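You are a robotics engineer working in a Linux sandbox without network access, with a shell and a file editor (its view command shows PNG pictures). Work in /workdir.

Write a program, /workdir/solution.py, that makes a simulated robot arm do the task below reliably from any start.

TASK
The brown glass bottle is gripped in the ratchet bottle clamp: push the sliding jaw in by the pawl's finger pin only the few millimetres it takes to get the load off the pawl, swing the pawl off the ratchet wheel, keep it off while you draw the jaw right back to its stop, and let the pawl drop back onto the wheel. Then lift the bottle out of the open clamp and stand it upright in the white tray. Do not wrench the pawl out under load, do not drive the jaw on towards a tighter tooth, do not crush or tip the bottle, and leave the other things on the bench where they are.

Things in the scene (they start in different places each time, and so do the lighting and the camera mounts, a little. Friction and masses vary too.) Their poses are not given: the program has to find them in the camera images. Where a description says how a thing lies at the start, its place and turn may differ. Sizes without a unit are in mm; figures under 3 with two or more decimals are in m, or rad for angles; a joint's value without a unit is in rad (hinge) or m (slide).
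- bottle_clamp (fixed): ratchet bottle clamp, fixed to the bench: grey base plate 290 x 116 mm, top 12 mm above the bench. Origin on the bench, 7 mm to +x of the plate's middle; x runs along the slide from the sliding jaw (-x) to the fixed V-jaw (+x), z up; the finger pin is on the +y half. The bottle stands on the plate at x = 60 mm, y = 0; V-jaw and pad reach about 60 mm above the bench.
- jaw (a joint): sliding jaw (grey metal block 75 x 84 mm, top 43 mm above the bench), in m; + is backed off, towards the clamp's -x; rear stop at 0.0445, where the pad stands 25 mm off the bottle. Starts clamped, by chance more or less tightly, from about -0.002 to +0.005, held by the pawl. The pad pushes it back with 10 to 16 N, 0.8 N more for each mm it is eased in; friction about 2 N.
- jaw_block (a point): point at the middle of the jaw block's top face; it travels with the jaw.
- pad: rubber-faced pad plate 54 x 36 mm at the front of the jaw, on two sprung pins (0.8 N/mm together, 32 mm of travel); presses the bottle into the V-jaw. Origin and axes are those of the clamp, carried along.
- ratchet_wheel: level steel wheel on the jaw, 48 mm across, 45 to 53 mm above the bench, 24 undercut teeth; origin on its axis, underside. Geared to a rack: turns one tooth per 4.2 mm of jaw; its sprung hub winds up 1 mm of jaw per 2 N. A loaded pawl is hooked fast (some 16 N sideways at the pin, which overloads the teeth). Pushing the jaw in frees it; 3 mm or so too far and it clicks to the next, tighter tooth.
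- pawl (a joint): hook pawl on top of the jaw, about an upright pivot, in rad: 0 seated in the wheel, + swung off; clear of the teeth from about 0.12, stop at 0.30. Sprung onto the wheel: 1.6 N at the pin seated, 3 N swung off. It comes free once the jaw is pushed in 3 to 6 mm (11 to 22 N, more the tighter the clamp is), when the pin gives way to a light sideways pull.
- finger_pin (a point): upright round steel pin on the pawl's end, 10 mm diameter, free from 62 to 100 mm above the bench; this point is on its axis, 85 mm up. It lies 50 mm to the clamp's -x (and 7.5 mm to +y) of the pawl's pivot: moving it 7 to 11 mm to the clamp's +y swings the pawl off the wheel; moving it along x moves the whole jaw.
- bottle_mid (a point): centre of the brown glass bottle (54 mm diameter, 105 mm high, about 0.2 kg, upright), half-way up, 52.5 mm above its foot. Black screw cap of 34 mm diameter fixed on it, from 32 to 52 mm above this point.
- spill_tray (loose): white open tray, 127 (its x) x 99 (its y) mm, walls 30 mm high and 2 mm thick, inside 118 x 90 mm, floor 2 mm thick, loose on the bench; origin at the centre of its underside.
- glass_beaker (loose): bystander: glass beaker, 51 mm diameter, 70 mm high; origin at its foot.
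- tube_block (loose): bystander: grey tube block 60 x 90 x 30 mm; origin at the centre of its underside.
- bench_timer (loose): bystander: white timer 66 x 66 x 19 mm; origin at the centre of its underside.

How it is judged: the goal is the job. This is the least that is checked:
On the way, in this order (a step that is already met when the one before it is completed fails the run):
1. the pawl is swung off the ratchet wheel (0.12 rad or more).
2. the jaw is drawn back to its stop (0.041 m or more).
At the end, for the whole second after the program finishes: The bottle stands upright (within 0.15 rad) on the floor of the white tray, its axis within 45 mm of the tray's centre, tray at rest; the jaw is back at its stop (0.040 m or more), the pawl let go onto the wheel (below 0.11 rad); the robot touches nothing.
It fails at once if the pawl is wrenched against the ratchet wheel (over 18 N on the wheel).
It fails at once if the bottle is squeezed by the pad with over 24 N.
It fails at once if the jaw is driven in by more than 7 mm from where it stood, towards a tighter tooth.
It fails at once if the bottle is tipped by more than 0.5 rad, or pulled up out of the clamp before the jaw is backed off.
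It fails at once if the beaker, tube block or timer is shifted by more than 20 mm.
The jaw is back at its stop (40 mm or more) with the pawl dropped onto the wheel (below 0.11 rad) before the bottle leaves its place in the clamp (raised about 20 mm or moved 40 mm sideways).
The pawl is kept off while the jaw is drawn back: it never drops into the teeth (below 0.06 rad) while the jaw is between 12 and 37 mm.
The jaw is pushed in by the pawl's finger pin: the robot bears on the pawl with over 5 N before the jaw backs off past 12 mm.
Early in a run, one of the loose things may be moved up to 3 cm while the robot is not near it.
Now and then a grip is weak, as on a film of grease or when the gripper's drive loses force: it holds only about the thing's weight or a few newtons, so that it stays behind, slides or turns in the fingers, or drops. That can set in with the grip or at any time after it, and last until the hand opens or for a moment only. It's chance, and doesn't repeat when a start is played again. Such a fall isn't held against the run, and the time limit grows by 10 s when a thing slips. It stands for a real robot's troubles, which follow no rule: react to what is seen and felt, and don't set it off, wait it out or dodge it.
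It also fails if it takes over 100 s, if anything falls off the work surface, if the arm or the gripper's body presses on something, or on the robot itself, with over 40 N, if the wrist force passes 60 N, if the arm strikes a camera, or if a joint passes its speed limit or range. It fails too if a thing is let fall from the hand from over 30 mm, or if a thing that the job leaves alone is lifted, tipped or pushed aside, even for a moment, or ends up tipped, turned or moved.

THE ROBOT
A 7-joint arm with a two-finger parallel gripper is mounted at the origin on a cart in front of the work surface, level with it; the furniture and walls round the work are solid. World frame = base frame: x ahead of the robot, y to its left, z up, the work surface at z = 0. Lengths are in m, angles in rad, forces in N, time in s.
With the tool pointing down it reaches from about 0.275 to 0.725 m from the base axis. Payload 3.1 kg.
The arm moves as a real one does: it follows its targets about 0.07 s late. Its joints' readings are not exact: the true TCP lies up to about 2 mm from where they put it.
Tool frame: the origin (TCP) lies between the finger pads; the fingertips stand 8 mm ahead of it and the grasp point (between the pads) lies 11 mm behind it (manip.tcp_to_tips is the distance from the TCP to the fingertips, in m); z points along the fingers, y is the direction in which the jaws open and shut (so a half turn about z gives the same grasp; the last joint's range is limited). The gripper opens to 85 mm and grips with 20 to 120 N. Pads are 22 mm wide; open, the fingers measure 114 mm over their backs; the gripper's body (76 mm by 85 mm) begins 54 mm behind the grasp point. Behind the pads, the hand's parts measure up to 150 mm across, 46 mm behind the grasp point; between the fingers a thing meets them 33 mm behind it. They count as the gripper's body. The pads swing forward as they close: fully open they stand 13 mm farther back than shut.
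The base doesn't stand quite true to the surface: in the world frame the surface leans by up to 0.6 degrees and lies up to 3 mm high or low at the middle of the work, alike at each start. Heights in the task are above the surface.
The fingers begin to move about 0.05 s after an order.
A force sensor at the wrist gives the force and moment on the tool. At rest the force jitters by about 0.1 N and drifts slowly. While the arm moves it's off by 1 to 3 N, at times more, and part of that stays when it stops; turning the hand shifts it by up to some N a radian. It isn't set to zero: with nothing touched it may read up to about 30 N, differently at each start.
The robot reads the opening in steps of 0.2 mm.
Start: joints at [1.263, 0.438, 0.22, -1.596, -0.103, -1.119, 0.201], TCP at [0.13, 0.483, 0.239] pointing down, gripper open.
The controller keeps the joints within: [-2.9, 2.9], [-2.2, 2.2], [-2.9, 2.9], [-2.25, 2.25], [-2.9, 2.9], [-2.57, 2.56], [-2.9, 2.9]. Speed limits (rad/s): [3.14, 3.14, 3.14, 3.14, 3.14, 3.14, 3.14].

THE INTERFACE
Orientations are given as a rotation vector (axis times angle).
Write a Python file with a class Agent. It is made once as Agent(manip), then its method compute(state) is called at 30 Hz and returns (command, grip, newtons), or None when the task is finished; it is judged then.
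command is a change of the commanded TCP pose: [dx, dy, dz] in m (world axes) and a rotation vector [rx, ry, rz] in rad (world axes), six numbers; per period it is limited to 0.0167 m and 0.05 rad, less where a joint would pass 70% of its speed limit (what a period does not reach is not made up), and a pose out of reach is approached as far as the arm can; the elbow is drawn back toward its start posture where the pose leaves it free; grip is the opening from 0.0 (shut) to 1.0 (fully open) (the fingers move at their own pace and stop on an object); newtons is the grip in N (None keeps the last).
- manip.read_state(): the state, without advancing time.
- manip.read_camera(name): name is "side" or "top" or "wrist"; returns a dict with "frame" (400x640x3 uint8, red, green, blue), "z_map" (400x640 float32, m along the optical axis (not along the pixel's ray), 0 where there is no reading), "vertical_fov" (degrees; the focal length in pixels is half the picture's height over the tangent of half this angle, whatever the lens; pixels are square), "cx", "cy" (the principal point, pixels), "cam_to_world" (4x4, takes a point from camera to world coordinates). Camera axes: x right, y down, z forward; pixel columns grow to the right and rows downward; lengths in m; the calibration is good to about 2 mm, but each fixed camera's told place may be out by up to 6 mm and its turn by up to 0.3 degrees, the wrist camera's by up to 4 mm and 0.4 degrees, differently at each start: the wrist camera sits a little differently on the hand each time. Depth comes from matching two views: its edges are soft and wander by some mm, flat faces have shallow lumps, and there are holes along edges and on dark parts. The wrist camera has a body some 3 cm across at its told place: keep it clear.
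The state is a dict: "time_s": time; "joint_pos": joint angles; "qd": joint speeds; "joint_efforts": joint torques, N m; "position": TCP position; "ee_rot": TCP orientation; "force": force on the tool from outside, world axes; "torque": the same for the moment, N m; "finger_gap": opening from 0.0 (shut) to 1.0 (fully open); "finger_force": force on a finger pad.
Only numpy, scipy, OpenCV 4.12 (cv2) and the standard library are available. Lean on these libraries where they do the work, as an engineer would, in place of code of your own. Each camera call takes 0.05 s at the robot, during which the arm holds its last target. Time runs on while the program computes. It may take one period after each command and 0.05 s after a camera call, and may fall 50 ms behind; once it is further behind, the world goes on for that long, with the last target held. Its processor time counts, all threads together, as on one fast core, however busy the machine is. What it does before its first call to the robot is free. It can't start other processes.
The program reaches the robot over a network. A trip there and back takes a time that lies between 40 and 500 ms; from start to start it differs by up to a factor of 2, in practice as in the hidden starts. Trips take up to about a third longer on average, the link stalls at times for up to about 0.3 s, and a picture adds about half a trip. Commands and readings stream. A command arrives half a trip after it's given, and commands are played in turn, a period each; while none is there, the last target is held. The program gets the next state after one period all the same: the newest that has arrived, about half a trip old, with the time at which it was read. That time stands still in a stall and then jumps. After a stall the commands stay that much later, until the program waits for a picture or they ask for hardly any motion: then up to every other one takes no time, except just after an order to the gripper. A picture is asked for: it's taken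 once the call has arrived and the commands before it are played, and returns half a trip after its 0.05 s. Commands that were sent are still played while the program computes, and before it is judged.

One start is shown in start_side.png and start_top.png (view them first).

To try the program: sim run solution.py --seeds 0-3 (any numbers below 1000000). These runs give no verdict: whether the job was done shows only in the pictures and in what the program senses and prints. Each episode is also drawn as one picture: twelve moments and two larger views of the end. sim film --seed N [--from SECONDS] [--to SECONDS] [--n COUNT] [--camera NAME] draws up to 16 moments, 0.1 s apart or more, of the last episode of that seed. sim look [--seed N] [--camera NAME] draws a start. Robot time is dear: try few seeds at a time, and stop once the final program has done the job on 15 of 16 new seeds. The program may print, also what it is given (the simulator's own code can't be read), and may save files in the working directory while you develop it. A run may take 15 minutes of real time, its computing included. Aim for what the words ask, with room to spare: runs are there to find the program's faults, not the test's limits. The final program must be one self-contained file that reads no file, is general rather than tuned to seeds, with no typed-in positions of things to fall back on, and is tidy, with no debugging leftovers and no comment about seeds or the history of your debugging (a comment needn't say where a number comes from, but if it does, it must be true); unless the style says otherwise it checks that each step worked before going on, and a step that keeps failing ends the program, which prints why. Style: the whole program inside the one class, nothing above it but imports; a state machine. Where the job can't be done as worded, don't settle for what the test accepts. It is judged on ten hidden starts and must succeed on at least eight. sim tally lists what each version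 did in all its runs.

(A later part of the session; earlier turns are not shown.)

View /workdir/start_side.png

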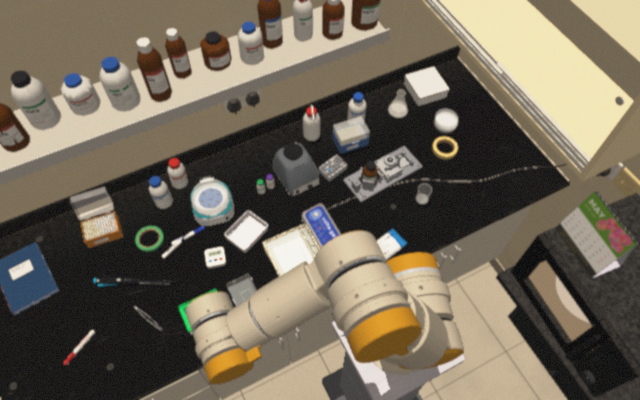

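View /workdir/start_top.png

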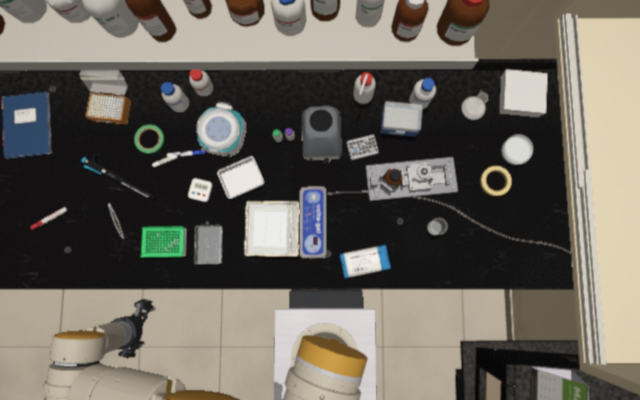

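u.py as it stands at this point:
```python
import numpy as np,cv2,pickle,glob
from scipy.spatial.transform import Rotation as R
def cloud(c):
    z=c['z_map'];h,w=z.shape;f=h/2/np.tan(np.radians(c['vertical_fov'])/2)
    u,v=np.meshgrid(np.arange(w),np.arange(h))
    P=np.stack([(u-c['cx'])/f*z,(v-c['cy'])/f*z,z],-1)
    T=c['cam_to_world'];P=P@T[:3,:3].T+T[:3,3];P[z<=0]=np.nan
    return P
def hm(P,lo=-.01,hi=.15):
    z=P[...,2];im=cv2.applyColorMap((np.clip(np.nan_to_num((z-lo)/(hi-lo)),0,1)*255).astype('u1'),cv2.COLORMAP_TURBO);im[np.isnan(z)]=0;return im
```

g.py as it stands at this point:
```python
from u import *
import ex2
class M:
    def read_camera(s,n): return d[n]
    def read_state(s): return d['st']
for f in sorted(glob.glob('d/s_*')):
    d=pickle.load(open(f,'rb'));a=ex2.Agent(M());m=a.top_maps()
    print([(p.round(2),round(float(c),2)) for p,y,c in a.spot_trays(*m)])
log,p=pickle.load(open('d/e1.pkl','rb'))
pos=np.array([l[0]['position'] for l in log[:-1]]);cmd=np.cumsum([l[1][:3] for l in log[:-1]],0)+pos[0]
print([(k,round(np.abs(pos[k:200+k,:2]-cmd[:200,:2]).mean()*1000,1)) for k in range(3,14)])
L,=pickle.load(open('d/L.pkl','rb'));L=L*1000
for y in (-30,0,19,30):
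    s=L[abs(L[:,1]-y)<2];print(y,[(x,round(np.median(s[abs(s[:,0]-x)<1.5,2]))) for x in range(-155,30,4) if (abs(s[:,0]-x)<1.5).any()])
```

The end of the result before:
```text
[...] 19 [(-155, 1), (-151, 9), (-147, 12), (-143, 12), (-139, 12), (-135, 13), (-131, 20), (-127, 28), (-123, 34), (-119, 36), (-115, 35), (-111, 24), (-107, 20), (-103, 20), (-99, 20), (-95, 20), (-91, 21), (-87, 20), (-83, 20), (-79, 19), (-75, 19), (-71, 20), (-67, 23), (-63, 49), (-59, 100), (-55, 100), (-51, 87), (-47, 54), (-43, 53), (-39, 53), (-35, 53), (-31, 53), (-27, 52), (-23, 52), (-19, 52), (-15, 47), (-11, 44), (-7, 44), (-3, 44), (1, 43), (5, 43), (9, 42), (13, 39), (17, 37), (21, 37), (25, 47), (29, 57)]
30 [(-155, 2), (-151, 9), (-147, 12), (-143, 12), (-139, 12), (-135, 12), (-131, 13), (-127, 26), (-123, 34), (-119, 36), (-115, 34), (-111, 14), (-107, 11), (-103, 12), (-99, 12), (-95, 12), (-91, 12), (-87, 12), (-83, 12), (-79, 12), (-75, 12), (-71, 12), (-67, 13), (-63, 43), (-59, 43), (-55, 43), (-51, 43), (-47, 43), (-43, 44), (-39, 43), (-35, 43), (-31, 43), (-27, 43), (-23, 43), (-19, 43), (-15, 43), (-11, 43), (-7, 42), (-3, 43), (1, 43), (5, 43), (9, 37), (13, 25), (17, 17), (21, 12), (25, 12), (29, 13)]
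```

```bash
cd /workdir; cat > solution.py <<'E'
from collections import Counter, deque

import cv2
import numpy as np
from scipy.optimize import least_squares
from scipy.spatial.transform import Rotation


class Agent:
    """Opens the ratchet bottle clamp and stands its bottle in the white tray.

    A state machine: each state is a generator that yields one arm command per period and
    returns the name of the next state. Units are m, rad, N and s. "Local" points are in the
    clamp's frame, whose origin is on the bench.
    """

    RATE = 30.0
    FULL_GAP = 0.085
    MAX_VISITS = 5
    UP = np.array([0.0, 0.0, 1.0])

    # Overhead maps cover the bench within the arm's reach.
    MAP_CORNER = np.array([0.2, -0.7])
    MAP_SHAPE = (130, 280)
    CELL = 0.005

    # The clamp.
    PIVOT_TO_PIN = np.array([-0.050, 0.0075, 0.0])
    PIN_SEATED_Y = 0.0195
    JAW_REAR_AT_ZERO = -0.0665      # local x of the jaw block's rear face with the jaw at 0
    JAW_STOP = 0.0445
    JAW_UNSPRUNG = 0.0195           # from here on the pad is off the bottle
    BOTTLE_SEAT = np.array([0.060, 0.0, 0.012])
    BOTTLE_HEIGHT = 0.105

    # Working the pawl.
    PIN_GRIP_HEIGHT = 0.078
    PIN_AHEAD = 0.003               # the pad's spring would slide the pin rearwards: leave it room
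    PIN_NEWTONS = 50.0
    PUSH_SPEED = 0.0015
    PUSH_LIMIT = 0.0063
    SIDE_PULL = 4.0
    PAWL_OFF = 0.23

    # Carrying the bottle.
    CAP_DEPTH = 0.010               # of the TCP below the top of the cap
    CAP_NEWTONS = 50.0

    def __init__(self, manip):
        self.manip = manip
        self.history = deque(maxlen=30)
        self.gap, self.newtons = self.FULL_GAP, 20.0
        self.mount_error = np.zeros(3)
        self.trim, self.trim_rot = np.zeros(3), Rotation.identity()
        self.machine = self.run()

    def compute(self, state):
        self.state = state
        self.history.append(state)
        command = next(self.machine, None)
        return None if command is None else (command, self.gap / self.FULL_GAP, self.newtons)

    def run(self):
        self.target = np.array(self.state["position"])
        self.target_rot = Rotation.from_rotvec(self.state["ee_rot"])
        visits, name = Counter(), "survey"
        while name not in ("done", "failed"):
            visits[name] += 1
            if visits[name] > self.MAX_VISITS:
                name = self.report("failed", f"step '{name}' keeps failing")
            else:
                name = yield from getattr(self, name)()
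        print(f"{self.state['time_s']:.1f} s: {name}")

    def report(self, next_state, why):
        print(f"{self.state['time_s']:.1f} s: {why} -> {next_state}")
        return next_state

    # ------------------------------------------------------------------ states

    def survey(self):
        """Calibrate the wrist camera; find clamp and tray roughly from overhead."""
        yield self.step()
        self.mount_error = self.measure_mount_error()
        maps = self.maps(*self.cloud("top"))
        self.relief = maps[0]
        self.clamp_guess = self.spot_clamp(*maps)
        self.tray_guess = self.spot_tray(*maps)
        if self.clamp_guess is None or self.tray_guess is None:
            self.mount_error = np.zeros(3)
            return self.report("survey", "clamp or tray not seen from overhead")
        self.tray = None
        return "inspect_tray"

    def inspect_tray(self):
        """Find the tray and its floor with the wrist camera."""
        yaw = np.arctan2(self.tray_guess[1], self.tray_guess[0]) - 0.6
        first = self.tray is None
        view = np.r_[self.tray_guess, 0.22] - self.turn(yaw) @ [0.05, 0.0, 0.0]
        yield from self.move(view, self.down(yaw))
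        if first:
            self.learn_trim()
        tray = self.fit_tray(*self.look())
        if tray is None:
            guess = self.spot_tray(*self.maps(*self.cloud("top")))
            self.tray_guess = self.tray_guess if guess is None else guess
            return self.report("inspect_tray", "tray not seen from the wrist")
        self.tray = tray
        return "inspect_clamp" if first else "find_bottle"

    def inspect_clamp(self):
        """Fit the clamp's frame to its base plate."""
        centre, yaw = self.clamp_guess
        view = np.r_[centre, 0.22] + self.turn(yaw) @ [-0.005, 0.01, 0.0]
        yield from self.move(view, self.down(self.hand_yaw(yaw)))
        points, _ = self.look()
        fit = self.fit_plate(points, centre, yaw)
        if fit is None:
            return self.report("inspect_clamp", "base plate not recognised")
        self.origin, self.yaw = fit
        self.axes = self.turn(self.yaw)
        self.hand = self.down(self.hand_yaw(self.yaw))
        self.pin = self.fit_pin(self.local(points), np.array([-0.07, 0.022]), [0.05, 0.02])
        if self.pin is None:
            return self.report("inspect_clamp", "finger pin not seen")
        return "grip_pin"

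    def grip_pin(self):
        """Line the fingers up on the pin by sight, then close them softly."""
        self.gap, self.newtons = 0.035, 20.0
        for height in (0.125, self.PIN_GRIP_HEIGHT):
            yield from self.move(self.world([self.pin[0] - self.PIN_AHEAD, self.pin[1], height]), self.hand)
            seen = self.local(self.look()[0])
            pin = self.fit_pin(seen, self.pin, [0.011, 0.011])
            if pin is None:
                yield from self.rise()
                return self.report("inspect_clamp", "finger pin lost from view")
            self.pin = pin
        self.jaw = self.measure_jaw(seen)
        self.gap = 0.014
        off_centre = self.pin[1] - self.local(self.mean("position"))[1]
        yield from self.glide(self.target + self.axes[:, 1] * off_centre)
        yield from self.settle(0.5)
        self.force_zero = self.mean("force")
        for self.gap in np.linspace(0.014, 0.008, 20):
            yield self.step()
        self.gap, self.newtons = 0.0, self.PIN_NEWTONS
        yield from self.settle(0.4)
        if not self.holds(0.010):
            yield from self.let_go_of_pin()
            return self.report("grip_pin", "no firm grip on the pin")
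        self.grip_target, self.grip_position = self.target, self.mean("position")
        self.grip_jaw, self.push, self.swing = self.jaw, 0.0, 0.0
        return "free_pawl"

    def free_pawl(self):
        """Ease the jaw in under a light sideways pull until the pin gives way; swing it off."""
        dt = 1 / self.RATE
        deadline = self.state["time_s"] + 14.0
        while True:
            pushed, swung = self.linkage()
            push_force, side_force = self.bearing()
            if swung > 0.14:
                break
            if swung < 0.03:
                pull = np.clip(0.0005 * (self.SIDE_PULL - side_force), -0.002, 0.002)
                self.swing += pull * dt / 0.05
            else:
                self.swing += np.clip(0.06 * (self.SIDE_PULL + 1 - side_force), -0.1, 0.25) * dt
            hooked = swung < 0.03 or side_force > self.SIDE_PULL
            if hooked and pushed < self.PUSH_LIMIT and push_force < 25.0:
                self.push += self.PUSH_SPEED * dt * (2 if pushed < 0.0012 else 1)
            slipping = pushed > 0.003 and push_force < 4.0 or not self.holds(0.010)
            if slipping or self.state["time_s"] > deadline:
                yield from self.work_pin(0.0, 0.0, 0.4)
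                yield from self.let_go_of_pin()
                return self.report("grip_pin", "the pin slips" if slipping else "the pawl does not come free")
            yield self.step_to(*self.pin_pose(self.push, self.swing))
        yield from self.work_pin(self.push - 0.001, self.PAWL_OFF, 0.35)
        return "draw_jaw"

    def draw_jaw(self):
        """Draw the jaw back in short legs with the pawl held off, watching that it follows."""
        goal = self.JAW_UNSPRUNG
        for _ in range(12):
            yield from self.work_pin(self.grip_jaw - goal, self.PAWL_OFF, max(0.3, abs(goal - self.jaw) / 0.03))
            yield from self.settle(0.1)
            self.jaw = self.measure_jaw(self.local(self.look()[0]))
            slip = self.grip_jaw - self.linkage()[0] - self.jaw
            if self.jaw > self.JAW_STOP - 0.0025 and self.bearing()[0] < -6.0:
                return "drop_pawl"
            if abs(slip) > 0.0025 or not self.holds(0.010):
                if self.jaw > self.JAW_STOP - 0.001:
                    return "drop_pawl"
                return self.report("regrip_pin", f"the pin has slipped by {slip * 1000:.0f} mm")
            goal += 0.007 if self.jaw < self.JAW_STOP - 0.005 else 0.003
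        return self.report("drop_pawl", "the jaw's stop was not felt")

    def drop_pawl(self):
        """Lower the pawl onto the wheel, let go, and check that the clamp is open."""
        yield from self.work_pin(self.push + 0.0005, 0.07, 0.6)
        self.pin = self.pin + [self.grip_jaw - self.jaw, 0.0]
        yield from self.let_go_of_pin()
        seen = self.local(self.look()[0])
        self.jaw = self.measure_jaw(seen)
        pin = self.fit_pin(seen, self.pin + [0.0, 0.002], [0.011, 0.011])
        if pin is None:
            yield from self.rise()
            return self.report("inspect_clamp", "finger pin lost from view")
        self.pin = pin
        if self.jaw < self.JAW_STOP - 0.003 or (pin[1] - self.PIN_SEATED_Y) / 0.05 > 0.11:
            return self.report("grip_pin", "jaw not at its stop, or pawl not down")
        yield from self.rise()
        self.bottle = self.world(self.BOTTLE_SEAT + self.UP * self.BOTTLE_HEIGHT)
        guess = self.spot_tray(*self.maps(*self.cloud("top")))
        if guess is not None and np.linalg.norm(guess - self.tray_guess) > 0.008:
            self.tray_guess = guess
            return self.report("inspect_tray", "the tray has moved")
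        return "find_bottle"

    def find_bottle(self):
        """Find the top of the cap from just above it."""
        self.gap, self.newtons = 0.06, 20.0
        view = self.bottle + self.UP * 0.05 - self.hand.apply([0.02, 0.0, 0.0])
        yield from self.move(view, self.hand)
        cap = self.fit_cap(self.look()[0], self.bottle)
        if cap is None:
            return self.report("failed", "no upright bottle in view")
        self.bottle = cap
        return "grip_bottle"

    def grip_bottle(self):
        """Grip the cap and raise it a little to see that the bottle comes along."""
        yield from self.glide(self.bottle + self.UP * 0.02 + self.trim)
        yield from self.move(self.bottle - self.UP * self.CAP_DEPTH, self.hand)
        self.gap = 0.0
        yield from self.settle(0.5)
        self.newtons = self.CAP_NEWTONS
        yield from self.settle(0.2)
        gripped_at = self.target
        if self.holds(0.034):
            yield from self.glide(self.target + self.UP * 0.012)
            yield from self.settle(0.1)
            depth = self.cap_depth()
            if depth is not None and depth > self.CAP_DEPTH - 0.004 and self.holds(0.034):
                return "carry"
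            yield from self.glide(gripped_at)
        self.gap = 0.06
        yield from self.settle(0.6)
        yield from self.rise()
        return self.report("find_bottle", "the bottle stays behind")

    def carry(self):
        """Lift the bottle clear of everything on the way and take it over the tray."""
        hang = self.BOTTLE_HEIGHT - self.CAP_DEPTH
        height = self.tallest(self.bottle[:2], self.tray[:2]) + 0.025 + hang
        yield from self.glide(np.r_[self.target[:2], height])
        swept = np.arctan2(self.tray[1], self.tray[0]) - np.arctan2(self.bottle[1], self.bottle[0])
        self.hand = Rotation.from_euler("z", swept) * self.hand
        yield from self.glide(np.r_[self.tray[:2] + self.trim[:2], height], self.trim_rot * self.hand)
        yield from self.move(self.tray + self.UP * (hang + 0.01), self.hand)
        return "set_down"

    def set_down(self):
        """Lower the bottle until the tray's floor takes its weight, then let go."""
        zero = self.mean("force")[2]
        lowest = self.target[2] - 0.016
        while self.mean("force", 2)[2] - zero < 4.0 and self.target[2] > lowest:
            yield self.step(-self.UP * 0.010 / self.RATE)
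        self.newtons = 20.0
        for self.gap in np.linspace(0.034, 0.055, 10):
            yield self.step()
        yield from self.settle(0.3)
        return "verify"

    def verify(self):
        """Back off and see that the bottle stands in the tray."""
        yield from self.glide(self.target + self.UP * 0.04)
        top = self.tray + self.UP * self.BOTTLE_HEIGHT
        yield from self.move(top + self.UP * 0.07 - self.hand.apply([0.03, 0.0, 0.0]), self.hand)
        cap = self.fit_cap(self.look()[0], top)
        if cap is None:
            return self.report("failed", "no upright bottle in view")
        self.bottle = cap
        if np.linalg.norm(cap[:2] - top[:2]) > 0.035 or abs(cap[2] - top[2]) > 0.006:
            return self.report("find_bottle", "the bottle is not on the tray's floor")
        return "done"

    # ------------------------------------------------------------------ the pin in the hand

    def pin_pose(self, push, swing):
        """Hand pose that moves the jaw in by `push` and the pawl off by `swing`."""
        arc = self.turn(-swing) @ self.PIVOT_TO_PIN - self.PIVOT_TO_PIN
        return (self.grip_target + self.axes @ (arc + [push, 0.0, 0.0]),
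                Rotation.from_euler("z", -swing) * self.trim_rot * self.hand)

    def linkage(self):
        """Jaw push and pawl swing since the grip, as the arm's position gives them."""
        x, y, _ = (self.mean("position", 2) - self.grip_position) @ self.axes + self.PIVOT_TO_PIN
        radius = np.linalg.norm(self.PIVOT_TO_PIN)
        y = np.clip(y, -radius, radius)
        return x + np.sqrt(radius ** 2 - y ** 2), np.arcsin(y / radius) - np.arcsin(self.PIVOT_TO_PIN[1] / radius)

    def bearing(self):
        """Force of the hand on the pin along the clamp's x and y."""
        return ((self.force_zero - self.mean("force", 3)) @ self.axes)[:2]

    def work_pin(self, push, swing, seconds):
        start = np.array([self.push, self.swing])
        for share in self.ease(seconds):
            self.push, self.swing = start + share * ([push, swing] - start)
            yield self.step_to(*self.pin_pose(self.push, self.swing))

    def let_go_of_pin(self):
        self.newtons = 20.0
        for self.gap in np.linspace(0.010, 0.035, 12):
            yield self.step()
        yield from self.settle(0.2)

    def holds(self, width):
        return abs(self.state["finger_gap"] * self.FULL_GAP - width) < 0.004 and self.mean("finger_force", 3) > 12.0

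    # ------------------------------------------------------------------ motion

    @staticmethod
    def turn(yaw):
        return Rotation.from_euler("z", yaw).as_matrix()

    @staticmethod
    def down(yaw):
        return Rotation.from_euler("xz", [np.pi, yaw])

    @staticmethod
    def hand_yaw(clamp_yaw):
        """The fingers close across the slide, with the camera over the clamp's rear."""
        return clamp_yaw - np.pi

    def local(self, points):
        return (points - self.origin) @ self.axes

    def world(self, point):
        return self.origin + self.axes @ point

    def mean(self, key, count=5):
        return np.mean([state[key] for state in list(self.history)[-count:]], axis=0)

    def ease(self, seconds):
        count = int(np.ceil(seconds * self.RATE))
        return (1 - np.cos(np.pi * np.arange(1, count + 1) / count)) / 2

    def step(self, shift=(0.0, 0.0, 0.0), turn=(0.0, 0.0, 0.0)):
        self.target = self.target + shift
        self.target_rot = Rotation.from_rotvec(turn) * self.target_rot
        return np.r_[shift, turn]

    def step_to(self, position, rot):
        return self.step(position - self.target, (rot * self.target_rot.inv()).as_rotvec())

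    def glide(self, position, rot=None):
        """Move the commanded pose along a straight line, starting and stopping smoothly."""
        shift = position - self.target
        turn = np.zeros(3) if rot is None else (rot * self.target_rot.inv()).as_rotvec()
        length, angle = np.linalg.norm(shift), np.linalg.norm(turn)
        seconds = max(length / 0.27, angle / 0.8, 2.4 * np.sqrt(length), np.sqrt(angle), 0.1)
        for share in np.diff(self.ease(seconds), prepend=0.0):
            yield self.step(shift * share, turn * share)

    def settle(self, seconds):
        """Hold still until the readings show `seconds` have passed since the last order arrived."""
        yield self.step()
        self.manip.read_camera("wrist")
        until = self.manip.read_state()["time_s"] + seconds
        yield self.step()
        while self.state["time_s"] < until:
            yield self.step()

    def move(self, position, rot):
        yield from self.glide(position + self.trim, self.trim_rot * rot)
        yield from self.settle(0.2)

    def rise(self):
        yield from self.glide(np.r_[self.target[:2], max(self.target[2], 0.17)])

    def learn_trim(self):
        """The commanded pose starts a little off the measured one: note by how much."""
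        self.trim = self.target - self.mean("position", 2)
        self.trim_rot = self.target_rot * Rotation.from_rotvec(self.state["ee_rot"]).inv()

    # ------------------------------------------------------------------ vision

    def cloud(self, name):
        """World points and colours of all pixels that have a depth."""
        picture = self.manip.read_camera(name)
        depth, pose = picture["z_map"], picture["cam_to_world"]
        focal = depth.shape[0] / 2 / np.tan(np.radians(picture["vertical_fov"]) / 2)
        v, u = np.nonzero(depth > 0)
        rays = np.c_[(u - picture["cx"]) / focal, (v - picture["cy"]) / focal, np.ones(len(u))]
        return rays * depth[v, u, None] @ pose[:3, :3].T + pose[:3, 3], picture["frame"][v, u]

    def look(self):
        """The wrist camera's cloud, corrected for its mount."""
        points, colours = self.cloud("wrist")
        return points - Rotation.from_rotvec(self.state["ee_rot"]).apply(self.mount_error), colours

    def in_tool(self, points):
        return (points - self.state["position"]) @ Rotation.from_rotvec(self.state["ee_rot"]).as_matrix()

    def measure_mount_error(self):
        """How far the wrist camera sees the fully open pads from where they are, in tool axes."""
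        points = self.in_tool(self.cloud("wrist")[0])
        errors = []
        for side in (1, -1):
            x, y, z = points[(abs(points - [0.0, 0.045 * side, -0.034]) < [0.02, 0.012, 0.019]).all(axis=1)].T
            low = z > -0.032
            face = np.median(y[low & (abs(x) < 0.005)])
            behind = side * (y - face)
            edge = np.median(x[low & (abs(behind - 0.004) < 0.002)])
            top = np.median(z[~low & (abs(behind - 0.0026) < 0.0014) & (abs(edge - x - 0.008) < 0.006)])
            errors.append([edge - 0.011, face, top + 0.043])
        return np.clip(np.nan_to_num(np.mean(errors, axis=0)), -0.005, 0.005)

    def maps(self, points, colours):
        """Plan views of the bench: height, and whiteness from 0 to about 1."""
        cells = np.floor((points[:, :2] - self.MAP_CORNER) / self.CELL).astype(int)
        keep = ((cells >= 0) & (cells < self.MAP_SHAPE)).all(axis=1) & (abs(points[:, 2] - 0.07) < 0.11)
        index = np.ravel_multi_index(cells[keep].T, self.MAP_SHAPE)
        size = np.prod(self.MAP_SHAPE)
        count = np.maximum(np.bincount(index, minlength=size), 1)
        white = colours[keep].min(axis=1)
        return [(np.bincount(index, values, size) / count).reshape(self.MAP_SHAPE).astype(np.float32)
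                for values in (points[keep, 2], white / np.percentile(white, 98))]

    def match(self, maps, model, reach, yaws):
        """Best centre, yaw and mean squared misfit of a model that gives a template and mask per map."""
        margin = round(reach / self.CELL)
        x, y = (np.mgrid[-margin:margin + 1, -margin:margin + 1]) * self.CELL
        maps = [np.pad(image, margin) for image in maps]
        costs = np.zeros((len(yaws), *self.MAP_SHAPE), np.float32)
        for cost, c, s in zip(costs, np.cos(yaws), np.sin(yaws)):
            for image, (template, mask) in zip(maps, model(c * x + s * y, c * y - s * x)):
                cost += cv2.matchTemplate(image, template.astype(np.float32), cv2.TM_SQDIFF,
                                          mask=mask.astype(np.float32)) / mask.sum()
        k, *cell = np.unravel_index(costs.argmin(), costs.shape)
        return self.MAP_CORNER + (np.array(cell) + 0.5) * self.CELL, yaws[k], costs.min()

    def spot_clamp(self, height, white):
        def model(x, y):
            plate = (abs(x + 0.007) < 0.145) & (abs(y) < 0.058)
            near = (abs(x + 0.007) < 0.16) & (abs(y) < 0.073)
            radius = np.hypot(x - self.BOTTLE_SEAT[0], y)
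            jaw = (abs(x + 0.03) < 0.0375) & (abs(y) < 0.042)
            relief = np.select([radius < 0.017, radius < 0.027, jaw, plate], [0.11, 0.08, 0.045, 0.015])
            return (relief / 0.04, near), (plate, near & (radius > 0.035))

        centre, yaw, misfit = self.match([height / 0.04, np.clip(2.5 * white - 0.3, 0, 1)], model, 0.17,
                                         np.radians(np.arange(0, 360, 8)))
        return (centre, yaw) if misfit < 0.48 else None

    def spot_tray(self, height, white):
        def model(x, y):
            inside = (abs(x) < 0.0635) & (abs(y) < 0.0495)
            return (0 * x, inside), (inside, (abs(x) < 0.08) & (abs(y) < 0.066))

        centre, _, misfit = self.match([np.clip((height - 0.02) / 0.03, 0, 1), np.clip(4 * white - 2.2, 0, 1)],
                                       model, 0.1, np.radians(np.arange(0, 180, 12)))
        return centre if misfit < 0.16 else None

    def fit_tray(self, points, colours):
        """Middle of the tray's floor: a light, low patch inside a raised rim."""
        def model(x, y):
            outside = np.maximum(abs(x) - 0.0635, abs(y) - 0.0495)
            rim = abs(outside + 0.002) < 0.003
            return (rim, rim | (outside < -0.012)), (outside < 0, outside < 0.015)

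        near = np.linalg.norm(points[:, :2] - self.tray_guess, axis=1) < 0.15
        if near.sum() < 2000:
            return None
        points = points[near]
        height, white = self.maps(points, colours[near])
        centre, _, misfit = self.match([np.clip((height - 0.006) / 0.012, 0, 2), np.clip(5 * white - 1, 0, 1)],
                                       model, 0.1, np.radians(np.arange(0, 180, 6)))
        floor = points[np.linalg.norm(points[:, :2] - centre, axis=1) < 0.03, 2]
        return np.r_[centre, np.median(floor)] if misfit < 0.2 else None

    def fit_plate(self, points, centre, yaw):
        """The clamp's origin and yaw, from the step between the bench and the base plate."""
        points = points[(np.linalg.norm(points[:, :2] - centre, axis=1) < 0.22) & (abs(points[:, 2]) < 0.03)]
        low = points[points[:, 2] < 0.015][::20]
        basis = np.c_[low[:, :2], np.ones(len(low))]
        plane = least_squares(lambda p: basis @ p - low[:, 2], [0.0, 0.0, np.percentile(low[:, 2], 35)],
                              loss="cauchy", f_scale=0.001).x
        height = points[:, 2] - points[:, :2] @ plane[:2] - plane[2]

        def outside(pose, xy):
            x, y = ((xy - pose[:2]) @ self.turn(pose[2])[:2, :2]).T
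            return np.maximum(abs(x + 0.007) - 0.145, abs(y) - 0.058)

        pose = np.r_[centre, yaw]
        for soft in (0.006, 0.003, 0.001):
            rim = np.flatnonzero((abs(outside(pose, points[:, :2])) < 5 * soft) & (abs(height - 0.006) < 0.01))
            if len(rim) < 500:
                return None
            rim = rim[::len(rim) // 4000 + 1]
            xy, level = points[rim, :2], np.clip((height[rim] - 0.006) / 0.004, -1, 1)
            fit = least_squares(lambda p: np.tanh(outside(p, xy) / soft) + level, pose,
                                x_scale=[1, 1, 8], loss="soft_l1", f_scale=0.5)
            pose = fit.x
        if np.mean(abs(fit.fun) < 1) < 0.85:
            return None
        return np.r_[pose[:2], plane @ np.r_[pose[:2], 1.0]], pose[2]

    @staticmethod
    def fit_pin(seen, guess, window):
        """Local x, y of the pin's axis: its top gives a start, its shaft refines it."""
        pin = seen[(abs(seen - [*guess, 0.088]) < [*window, 0.016]).all(axis=1)]
        top = pin[pin[:, 2] > 0.096, :2]
        if len(top) < 20:
            return None
        centre = np.median(top, axis=0)
        shaft = pin[(pin[:, 2] < 0.095) & (np.linalg.norm(pin[:, :2] - centre, axis=1) < 0.008), :2]
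        if len(shaft) < 80:
            return centre
        return least_squares(lambda p: np.linalg.norm(shaft - p, axis=1) - 0.005, centre + [0.002, 0.0],
                             loss="cauchy", f_scale=0.0005).x

    def measure_jaw(self, seen):
        """The jaw's position on its slide, from the rear edge of its block."""
        x, y, z = seen.T
        edge = x[(x > -0.125) & (x < -0.045) & (y > -0.04) & (y < 0.01) & (abs(z - 0.039) < 0.002)]
        return self.JAW_REAR_AT_ZERO - np.median(edge)

    @staticmethod
    def fit_cap(points, guess):
        """Middle of the top face of an upright bottle's cap, near the guess."""
        near = points[(np.linalg.norm(points[:, :2] - guess[:2], axis=1) < 0.06) & (abs(points[:, 2] - guess[2]) < 0.016)]
        if len(near) < 200:
            return None
        top = near[abs(near[:, 2] - np.percentile(near[:, 2], 75)) < 0.002]
        top = top[np.linalg.norm(top[:, :2] - np.median(top[:, :2], axis=0), axis=1) < 0.023]
        if len(top) < 100:
            return None
        centre, radius = cv2.minEnclosingCircle((top[:, :2] * 1000).astype(np.float32))
        return np.r_[np.array(centre) / 1000, np.median(top[:, 2])] if 13 < radius < 22 else None

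    def cap_depth(self):
        """How far the top of the cap lies behind the TCP, or None if it is not between the pads."""
        points = self.in_tool(self.look()[0])
        top = points[(abs(points - [0.0, 0.0, -0.005]) < [0.01, 0.008, 0.02]).all(axis=1), 2]
        return -np.median(top) if len(top) > 50 else None

    def tallest(self, start, end):
        """Height of the tallest thing along the bottle's way, and at least that of the loose things."""
        lane = np.zeros(self.MAP_SHAPE, np.uint8)
        a, b = (((point - self.MAP_CORNER) / self.CELL).astype(int)[::-1].tolist() for point in (start, end))
        cv2.line(lane, a, b, 1, round(0.10 / self.CELL))
        seat = ((self.world(self.BOTTLE_SEAT)[:2] - self.MAP_CORNER) / self.CELL).astype(int)[::-1].tolist()
        cv2.circle(lane, seat, round(0.05 / self.CELL), 0, -1)
        return max(0.065, float(cv2.medianBlur(self.relief, 3)[lane > 0].max(initial=0.0)))
E
cat > dbg.py <<'E'


import pickle
np.set_printoptions(precision=4,suppress=True,linewidth=200)
_A=Agent
class Agent(_A):
    def __init__(s,m):
        super().__init__(m); s.log=[]; s.pics=[]; s.cur=''
        for n in [k for k in STATES if hasattr(s,k)]: s.wrapg(n)
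        for n in VERBOSE: s.wrapf(n)
    def wrapg(s,n):
        f=getattr(s,n)
        def g():
            s.cur=n; print('[%.1f] %s'%(s.state['time_s'],n)); return (yield from f())
        setattr(s,n,g)
    def wrapf(s,n):
        f=getattr(s,n)
        def g(*a,**k):
            r=f(*a,**k); x=''
            if n=='measure_jaw' and s.cur in('draw_jaw','regrip_pin'): x='hand %.4f swing %.3f F %s'%(s.grip_jaw-s.linkage()[0],s.linkage()[1],s.bearing().round(1))
            print('   ',n,r if n!='match' else round(float(r[2]),3),x); return r
        setattr(s,n,g)
    def cloud(s,n):
        r=super().cloud(n); return r
    def look(s):
        r=super().look(); s.pics.append((s.cur,s.state,r[0][::1].astype('f4'),r[1])); return r
    def compute(s,st):
        if not s.log: s.tag='%d'%(abs(st['force'][0])*1e6); print('tag',s.tag)
        r=super().compute(st)
        x=None
        if s.cur in('free_pawl','draw_jaw','drop_pawl','regrip_pin') and hasattr(s,'grip_position'): x=(s.push,s.swing,*s.linkage(),*s.bearing())
        s.log.append((s.cur,st,s.target,x,s.gap,s.newtons))
        if r is None:
            print('max|q|',np.abs([l[1]['joint_pos'] for l in s.log]).max(0).round(2))
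            pickle.dump((s.log,s.pics,{k:v for k,v in vars(s).items() if isinstance(v,(np.ndarray,float))}),open('d/r_%s.pkl'%s.tag,'wb'))
        return r
STATES='survey inspect_tray inspect_clamp grip_pin free_pawl draw_jaw regrip_pin drop_pawl find_bottle grip_bottle carry set_down verify search_bottle right_bottle'.split()
VERBOSE='match measure_jaw fit_pin fit_cap fit_tray cap_depth tallest'.split()
E
cat > tr.py <<'E'
import pickle,sys,numpy as np
np.set_printoptions(precision=1,suppress=True,linewidth=200)
log,pics,v=pickle.load(open('d/r_%s.pkl'%sys.argv[1],'rb'))
for i,(c,st,t,x,g,n) in enumerate(log):
    if c in sys.argv[3:] and i%int(sys.argv[2])==0:
        print(c,'%.2f'%st['time_s'],'cmd %.2f %.3f meas %.2f %.3f F %.1f %.1f'%(x[0]*1e3,x[1],x[2]*1e3,x[3],x[4],x[5]) if x else (t*1000,st['position']*1000,st['force']),'fz %.1f gap %.1f ff %.1f'%(st['force'][2],st['finger_gap']*85,st['finger_force']))
E
cat solution.py dbg.py > dev.py; sim run dev.py --seeds 0
```

```text
seed 0: ran (36.72 s, 1.07 s of it while the program computed)
  peaks (forces smoothed over 0.04 s; joint_speed as a share of its limit): {'wrist_N': 49.34, 'joint_speed': 0.25}
  printed:
    tag 4458597
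    [0.0] survey
        match 0.2 
        match 0.051 
    [0.0] inspect_tray
        match 0.119 
        fit_tray [0.5275 0.3275 0.2916] 
    [3.0] inspect_clamp
        fit_pin [-0.0576  0.0183] 
    [6.2] grip_pin
        fit_pin [-0.0578  0.0189] 
        fit_pin [-0.0576  0.02  ] 
        measure_jaw 0.049469947998548536 
    [11.1] free_pawl
    [14.1] draw_jaw
        measure_jaw 0.050822315996816525 hand 0.0320 swing 0.321 F [38.2 -4.7]
    [15.4] drop_pawl
        measure_jaw 0.051435422917710374 
        fit_pin [-0.0577  0.0194] 
        match 0.048 
    18.0 s: the tray has moved -> inspect_tray
    [18.0] inspect_tray
        match 0.13 
        fit_tray [0.5325 0.3075 0.0025] 
    [21.0] find_bottle
        fit_cap [ 0.413  -0.1899  0.1203] 
    [24.1] grip_bottle
        cap_depth 0.010298437676370913 
    [27.5] carry
        tallest 0.06828483939170837 
    [31.6] set_down
    [33.7] verify
        fit_cap [0.5324 0.3138 0.1067] 
    35.2 s: done
    max|q| [1.26 0.83 0.64 1.97 0.35 1.24 1.78]
seed 0 drawn, picture: /workdir/pics/film_19_0.png
1 run
```

```bash
cd /workdir; python3 tr.py 4458597 2 free_pawl draw_jaw; cat > g.py <<'E'
from u import *
from solution import Agent
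log,pics,v=pickle.load(open('d/r_4458597.pkl','rb'))
im=np.zeros((1200,1200),'u1')
for k,i in enumerate((2,3,4,5)):
    n,st,P,C=pics[i];L=(P-v['origin'])@v['axes']*1000
    s=L[(L[:,1]>-40)&(L[:,1]<8)&(abs(L[:,0]+80)<75)&(L[:,2]<58)&(L[:,2]>0)]
    im[(300*k+295-s[:,2]*5).astype(int),((s[:,0]+160)*5).astype(int)]=255
    s=L[(L[:,2]>40)&(L[:,2]<46)&(abs(L[:,0]+80)<75)&(abs(L[:,1])<58)]
    im[(300*k+150-s[:,1]*2.5).astype(int),((s[:,0]+160)*2.5+800).astype(int)]=255
im[:,:800:50]|=60
cv2.imwrite('m.png',im)
E
python3 g.py
```

View /workdir/m.png

```text
free_pawl 11.07 cmd 0.10 0.001 meas -0.00 0.000 F 0.1 -1.3 fz -10.7 gap 8.7 ff 51.7
free_pawl 11.13 cmd 0.30 0.004 meas -0.00 0.000 F 0.3 -1.2 fz -10.4 gap 8.7 ff 51.7
free_pawl 11.20 cmd 0.50 0.007 meas -0.00 0.000 F 0.3 -1.3 fz -10.2 gap 8.7 ff 51.7
free_pawl 11.27 cmd 0.70 0.009 meas 0.00 0.000 F 0.5 -1.3 fz -10.2 gap 8.7 ff 51.8
free_pawl 11.33 cmd 0.90 0.012 meas 0.04 0.001 F 1.6 -1.1 fz -11.0 gap 8.7 ff 51.7
free_pawl 11.40 cmd 1.10 0.015 meas 0.07 0.002 F 2.8 -0.7 fz -11.5 gap 8.7 ff 51.6
free_pawl 11.47 cmd 1.30 0.017 meas 0.14 0.002 F 3.8 -0.1 fz -12.4 gap 8.7 ff 51.5
free_pawl 11.53 cmd 1.50 0.020 meas 0.35 0.003 F 4.6 0.4 fz -12.2 gap 8.7 ff 51.5
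free_pawl 11.60 cmd 1.70 0.022 meas 0.59 0.003 F 5.0 0.8 fz -12.5 gap 8.7 ff 51.5
free_pawl 11.67 cmd 1.90 0.024 meas 0.77 0.004 F 5.6 1.2 fz -12.8 gap 8.7 ff 51.4
free_pawl 11.73 cmd 2.10 0.026 meas 0.92 0.005 F 5.9 1.6 fz -13.1 gap 8.7 ff 51.4
free_pawl 11.80 cmd 2.30 0.027 meas 1.06 0.005 F 6.1 2.0 fz -13.4 gap 8.7 ff 51.3
free_pawl 11.87 cmd 2.50 0.028 meas 1.20 0.006 F 6.4 2.0 fz -13.8 gap 8.7 ff 51.3
free_pawl 11.93 cmd 2.60 0.030 meas 1.33 0.006 F 6.7 2.4 fz -14.2 gap 8.7 ff 51.2
free_pawl 12.00 cmd 2.70 0.031 meas 1.47 0.006 F 7.0 2.6 fz -14.5 gap 8.7 ff 51.2
free_pawl 12.07 cmd 2.80 0.031 meas 1.60 0.007 F 7.4 2.7 fz -14.7 gap 8.7 ff 51.2
free_pawl 12.13 cmd 2.90 0.032 meas 1.70 0.008 F 7.5 2.6 fz -14.6 gap 8.7 ff 51.2
free_pawl 12.20 cmd 3.00 0.033 meas 1.76 0.009 F 7.6 2.5 fz -14.4 gap 8.7 ff 51.2
free_pawl 12.27 cmd 3.10 0.034 meas 1.82 0.010 F 7.7 2.4 fz -14.6 gap 8.7 ff 51.2
free_pawl 12.33 cmd 3.20 0.036 meas 1.88 0.011 F 7.7 2.3 fz -14.3 gap 8.7 ff 51.2
free_pawl 12.40 cmd 3.30 0.037 meas 1.94 0.012 F 7.7 2.3 fz -14.6 gap 8.7 ff 51.1
free_pawl 12.47 cmd 3.40 0.038 meas 2.01 0.013 F 7.9 2.1 fz -14.6 gap 8.7 ff 51.1
free_pawl 12.53 cmd 3.50 0.039 meas 2.08 0.015 F 7.9 2.3 fz -14.6 gap 8.7 ff 51.1
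free_pawl 12.60 cmd 3.60 0.040 meas 2.14 0.016 F 7.9 2.4 fz -14.6 gap 8.7 ff 51.1
free_pawl 12.67 cmd 3.70 0.041 meas 2.21 0.018 F 8.2 2.3 fz -14.8 gap 8.7 ff 51.1
free_pawl 12.73 cmd 3.80 0.042 meas 2.27 0.020 F 8.5 2.2 fz -14.8 gap 8.7 ff 51.1
free_pawl 12.80 cmd 3.90 0.044 meas 2.34 0.021 F 8.4 2.2 fz -14.8 gap 8.7 ff 51.1
free_pawl 12.87 cmd 4.00 0.045 meas 2.41 0.023 F 8.5 2.2 fz -14.8 gap 8.7 ff 51.1
free_pawl 12.93 cmd 4.10 0.046 meas 2.47 0.025 F 8.7 2.1 fz -14.8 gap 8.7 ff 51.1
free_pawl 13.00 cmd 4.20 0.047 meas 2.54 0.026 F 9.0 2.2 fz -14.9 gap 8.7 ff 51.1
free_pawl 13.07 cmd 4.30 0.049 meas 2.61 0.028 F 9.0 2.2 fz -14.8 gap 8.7 ff 51.1
free_pawl 13.13 cmd 4.40 0.050 meas 2.67 0.029 F 9.1 2.1 fz -14.7 gap 8.7 ff 51.1
free_pawl 13.20 cmd 4.40 0.062 meas 2.74 0.031 F 9.2 1.9 fz -14.7 gap 8.7 ff 51.1
free_pawl 13.27 cmd 4.40 0.074 meas 2.81 0.033 F 9.4 1.9 fz -15.1 gap 8.7 ff 51.1
free_pawl 13.33 cmd 4.40 0.087 meas 2.86 0.036 F 9.6 1.6 fz -14.7 gap 8.7 ff 51.1
free_pawl 13.40 cmd 4.40 0.102 meas 2.88 0.042 F 9.4 1.0 fz -13.1 gap 8.7 ff 51.3
free_pawl 13.47 cmd 4.40 0.119 meas 2.85 0.048 F 8.8 0.4 fz -12.0 gap 8.7 ff 51.5
free_pawl 13.53 cmd 4.40 0.136 meas 2.76 0.060 F 6.4 0.6 fz -11.9 gap 8.7 ff 51.6
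free_pawl 13.60 cmd 4.40 0.151 meas 2.56 0.077 F 3.9 1.3 fz -11.0 gap 8.7 ff 51.7
free_pawl 13.67 cmd 4.40 0.165 meas 2.36 0.097 F 3.4 1.9 fz -10.8 gap 8.7 ff 51.6
free_pawl 13.73 cmd 4.40 0.181 meas 1.60 0.138 F 6.9 -1.1 fz -11.5 gap 8.7 ff 51.7
free_pawl 13.80 cmd 4.32 0.185 meas 0.59 0.167 F 9.7 -1.5 fz -11.5 gap 8.7 ff 51.7
free_pawl 13.87 cmd 4.11 0.195 meas 0.45 0.182 F 10.9 -1.6 fz -11.3 gap 8.7 ff 51.6
free_pawl 13.93 cmd 3.83 0.209 meas 0.45 0.197 F 11.0 -2.0 fz -12.4 gap 8.7 ff 51.6
free_pawl 14.00 cmd 3.57 0.222 meas 0.41 0.205 F 10.9 -1.9 fz -11.2 gap 8.7 ff 51.7
free_pawl 14.07 cmd 3.42 0.229 meas 0.32 0.214 F 10.2 -1.9 fz -11.4 gap 8.7 ff 51.7
draw_jaw 14.13 cmd 3.47 0.230 meas 0.12 0.227 F 10.0 -2.0 fz -11.6 gap 8.7 ff 51.7
draw_jaw 14.20 cmd 4.05 0.230 meas -0.15 0.240 F 9.8 -1.9 fz -11.6 gap 8.7 ff 51.7
draw_jaw 14.27 cmd 5.18 0.230 meas -0.35 0.249 F 10.0 -1.9 fz -11.7 gap 8.7 ff 51.7
draw_jaw 14.33 cmd 6.81 0.230 meas -0.38 0.253 F 10.3 -1.7 fz -12.7 gap 8.7 ff 51.6
draw_jaw 14.40 cmd 8.88 0.230 meas -0.37 0.259 F 10.5 -1.3 fz -14.0 gap 8.7 ff 51.4
draw_jaw 14.47 cmd 11.28 0.230 meas -0.30 0.269 F 12.0 -1.1 fz -14.4 gap 8.7 ff 51.3
draw_jaw 14.53 cmd 13.92 0.230 meas 0.15 0.280 F 15.5 -2.0 fz -15.3 gap 8.7 ff 51.2
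draw_jaw 14.60 cmd 16.68 0.230 meas 1.46 0.287 F 18.3 -2.6 fz -16.5 gap 8.7 ff 51.1
draw_jaw 14.67 cmd 19.45 0.230 meas 3.22 0.293 F 20.2 -3.0 fz -17.3 gap 8.7 ff 51.0
draw_jaw 14.73 cmd 22.09 0.230 meas 5.21 0.297 F 22.2 -3.4 fz -18.1 gap 8.7 ff 50.9
draw_jaw 14.80 cmd 24.49 0.230 meas 7.41 0.302 F 24.1 -3.8 fz -18.6 gap 8.7 ff 50.8
draw_jaw 14.87 cmd 26.56 0.230 meas 9.69 0.307 F 26.1 -4.4 fz -19.8 gap 8.7 ff 50.7
draw_jaw 14.93 cmd 28.19 0.230 meas 11.90 0.311 F 27.6 -4.7 fz -20.1 gap 8.7 ff 50.7
draw_jaw 15.00 cmd 29.32 0.230 meas 13.94 0.315 F 28.7 -4.9 fz -20.8 gap 8.7 ff 50.6
draw_jaw 15.07 cmd 29.90 0.230 meas 15.69 0.318 F 29.5 -4.9 fz -21.3 gap 8.7 ff 50.5
draw_jaw 15.13 cmd 29.97 0.230 meas 17.00 0.319 F 31.1 -4.9 fz -21.8 gap 8.7 ff 50.5
draw_jaw 15.38 cmd 29.97 0.230 meas 17.37 0.320 F 35.7 -5.0 fz -25.0 gap 8.7 ff 50.0
```

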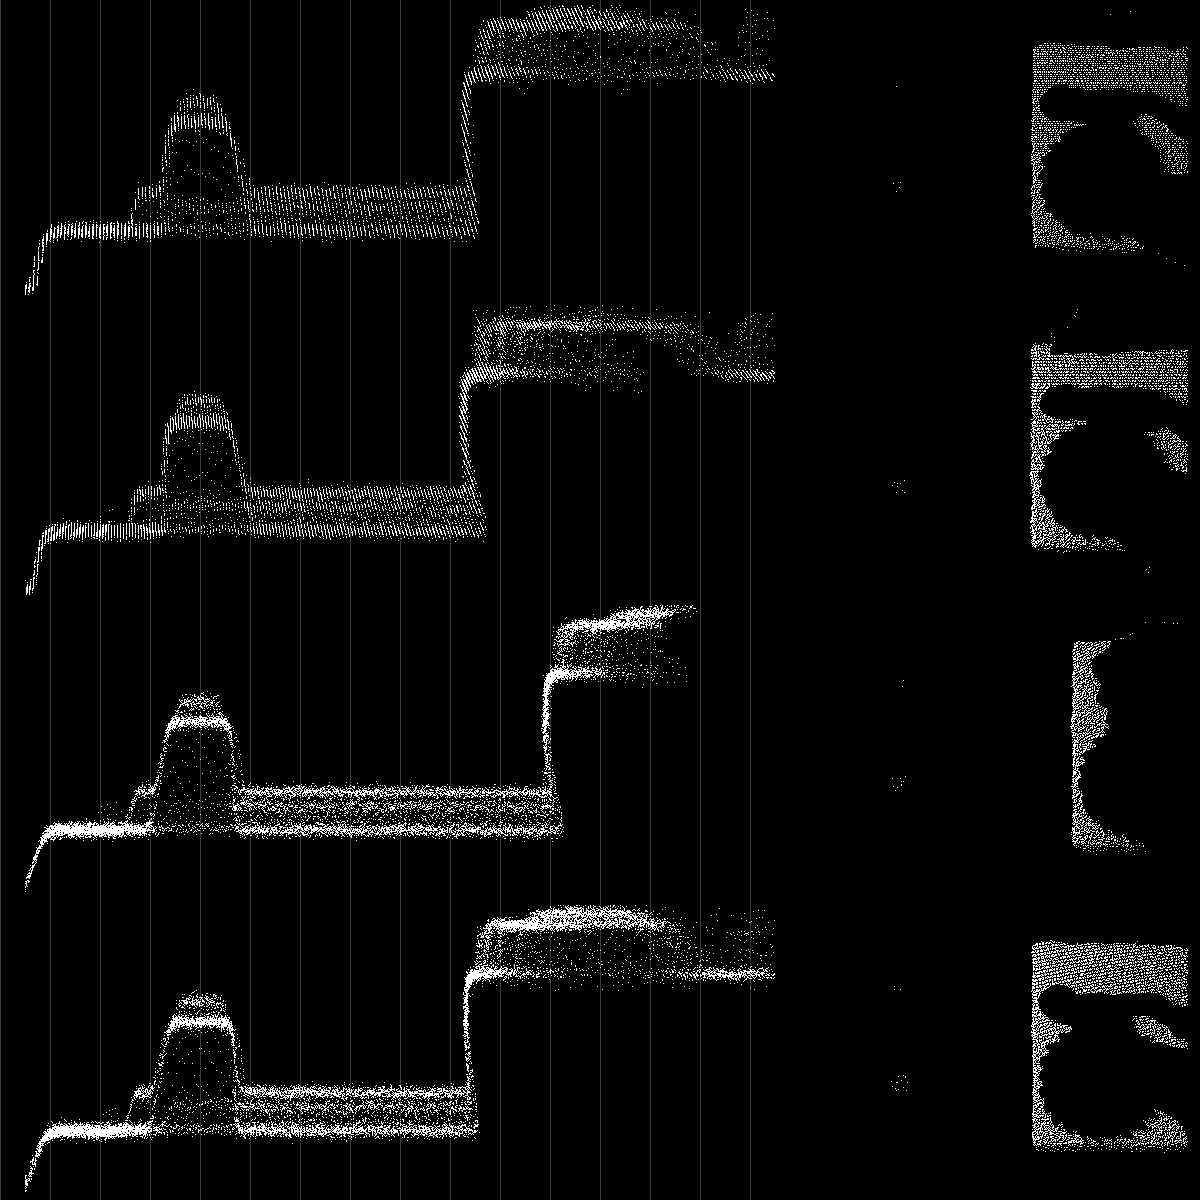

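```bash
cd /workdir; cat > ed.py <<'E'
def ed(*pairs,f='solution.py'):
    s=open(f).read()
    for a,b in zip(pairs[::2],pairs[1::2]):
        assert s.count(a)==1,(s.count(a),a)
        s=s.replace(a,b)
    open(f,'w').write(s)
E
python3 - <<'E'
from ed import ed
ed('''        edge = x[(x > -0.125) & (x < -0.045) & (y > -0.04) & (y < 0.01) & (abs(z - 0.039) < 0.002)]
        return self.JAW_REAR_AT_ZERO - np.median(edge)''',
'''        edge = x[(x > -0.125) & (x < -0.05) & (abs(y) < 0.012) & (abs(z - 0.0405) < 0.0015)]
        return self.JAW_REAR_AT_ZERO - np.percentile(edge, 30) if len(edge) > 5 else np.nan''',
'''        self.jaw = self.measure_jaw(seen)
        self.gap = 0.014
''','''        self.jaw = self.measure_jaw(seen)
        if not abs(self.PIN_X_AT_ZERO - self.jaw - self.pin[0]) < 0.004:
            yield from self.rise()
            return self.report("inspect_clamp", "jaw and pin are not seen where they belong")
        self.gap = 0.014
''',
'''    PIN_SEATED_Y''','''    PIN_X_AT_ZERO = -0.0575         # local x of the seated pin with the jaw at 0
    PIN_SEATED_Y''',
'''            hooked = swung < 0.03 or side_force > self.SIDE_PULL
''','''            hooked = swung < 0.08 or side_force > self.SIDE_PULL
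''',
'''        goal = self.JAW_UNSPRUNG
''','''        goal = max(self.JAW_UNSPRUNG, self.jaw + 0.003)
''',
'''    def drop_pawl(self):''','''    def regrip_pin(self):
        """Open and shut the fingers on the pin while the inner one keeps the pawl off."""
        if self.state["finger_gap"] * self.FULL_GAP < 0.005 or not self.jaw > 0.012:
            yield from self.let_go_of_pin()
            yield from self.rise()
            return self.report("inspect_clamp", "the pin is out of the fingers")
        self.gap, self.newtons = 0.017, 20.0
        yield from self.work_pin(self.push, self.PAWL_OFF + 0.05, 0.3)
        yield from self.work_pin(self.grip_jaw - self.jaw, self.swing, 0.4)
        self.gap, self.newtons = 0.0, self.PIN_NEWTONS
        yield from self.work_pin(self.push, self.PAWL_OFF, 0.3)
        yield from self.settle(0.2)
        return "draw_jaw"

    def drop_pawl(self):''',
'''        near = np.linalg.norm(points[:, :2] - self.tray_guess, axis=1) < 0.15
''','''        near = (np.linalg.norm(points[:, :2] - self.tray_guess, axis=1) < 0.15) & (points[:, 2] < 0.15)
''','PAWL_OFF = 0.23','PAWL_OFF = 0.25')
E
cat solution.py dbg.py > dev.py; sim run dev.py --seeds 0
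```

```text
seed 0: ran (40.71 s, 1.13 s of it while the program computed)
  peaks (forces smoothed over 0.04 s; joint_speed as a share of its limit): {'wrist_N': 31.89, 'joint_speed': 0.25}
  printed:
    tag 4458597
    [0.0] survey
        match 0.2 
        match 0.051 
    [0.0] inspect_tray
        match 0.122 
        fit_tray [0.5275 0.3275 0.0016] 
    [2.9] inspect_clamp
        fit_pin [-0.0576  0.019 ] 
    [6.1] grip_pin
        fit_pin [-0.0579  0.0192] 
        fit_pin [-0.0578  0.02  ] 
        measure_jaw 0.000869869704837184 
    [11.0] free_pawl
    [14.1] draw_jaw
        measure_jaw 0.019683297489468524 hand 0.0196 swing 0.251 F [-1.4  0.5]
        measure_jaw 0.027425476040952856 hand 0.0275 swing 0.249 F [-1.1 -0.6]
        measure_jaw 0.03305724711489212 hand 0.0332 swing 0.247 F [-1.8 -0.3]
        measure_jaw 0.0404087222044522 hand 0.0403 swing 0.248 F [-1.4 -0.4]
        measure_jaw 0.04302173813676213 hand 0.0430 swing 0.247 F [-2.1 -0.3]
        measure_jaw 0.044300454397062525 hand 0.0445 swing 0.239 F [-6.7  0.7]
    [19.2] drop_pawl
        measure_jaw 0.04419549337478114 
        fit_pin [-0.1009  0.0199] 
        match 0.046 
    21.7 s: the tray has moved -> inspect_tray
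    [21.7] inspect_tray
        match 0.123 
        fit_tray [0.5325 0.3075 0.0024] 
    [24.9] find_bottle
        fit_cap [ 0.4128 -0.19    0.1202] 
    [28.2] grip_bottle
        cap_depth 0.01048701888070286 
    [31.6] carry
        tallest 0.06828483939170837 
    [35.5] set_down
    [37.6] verify
        fit_cap [0.5328 0.314  0.1067] 
    39.1 s: done
    max|q| [1.26 0.83 0.66 2.   0.35 1.24 1.78]
seed 0 drawn, picture: /workdir/pics/film_20_0.png
1 run
```

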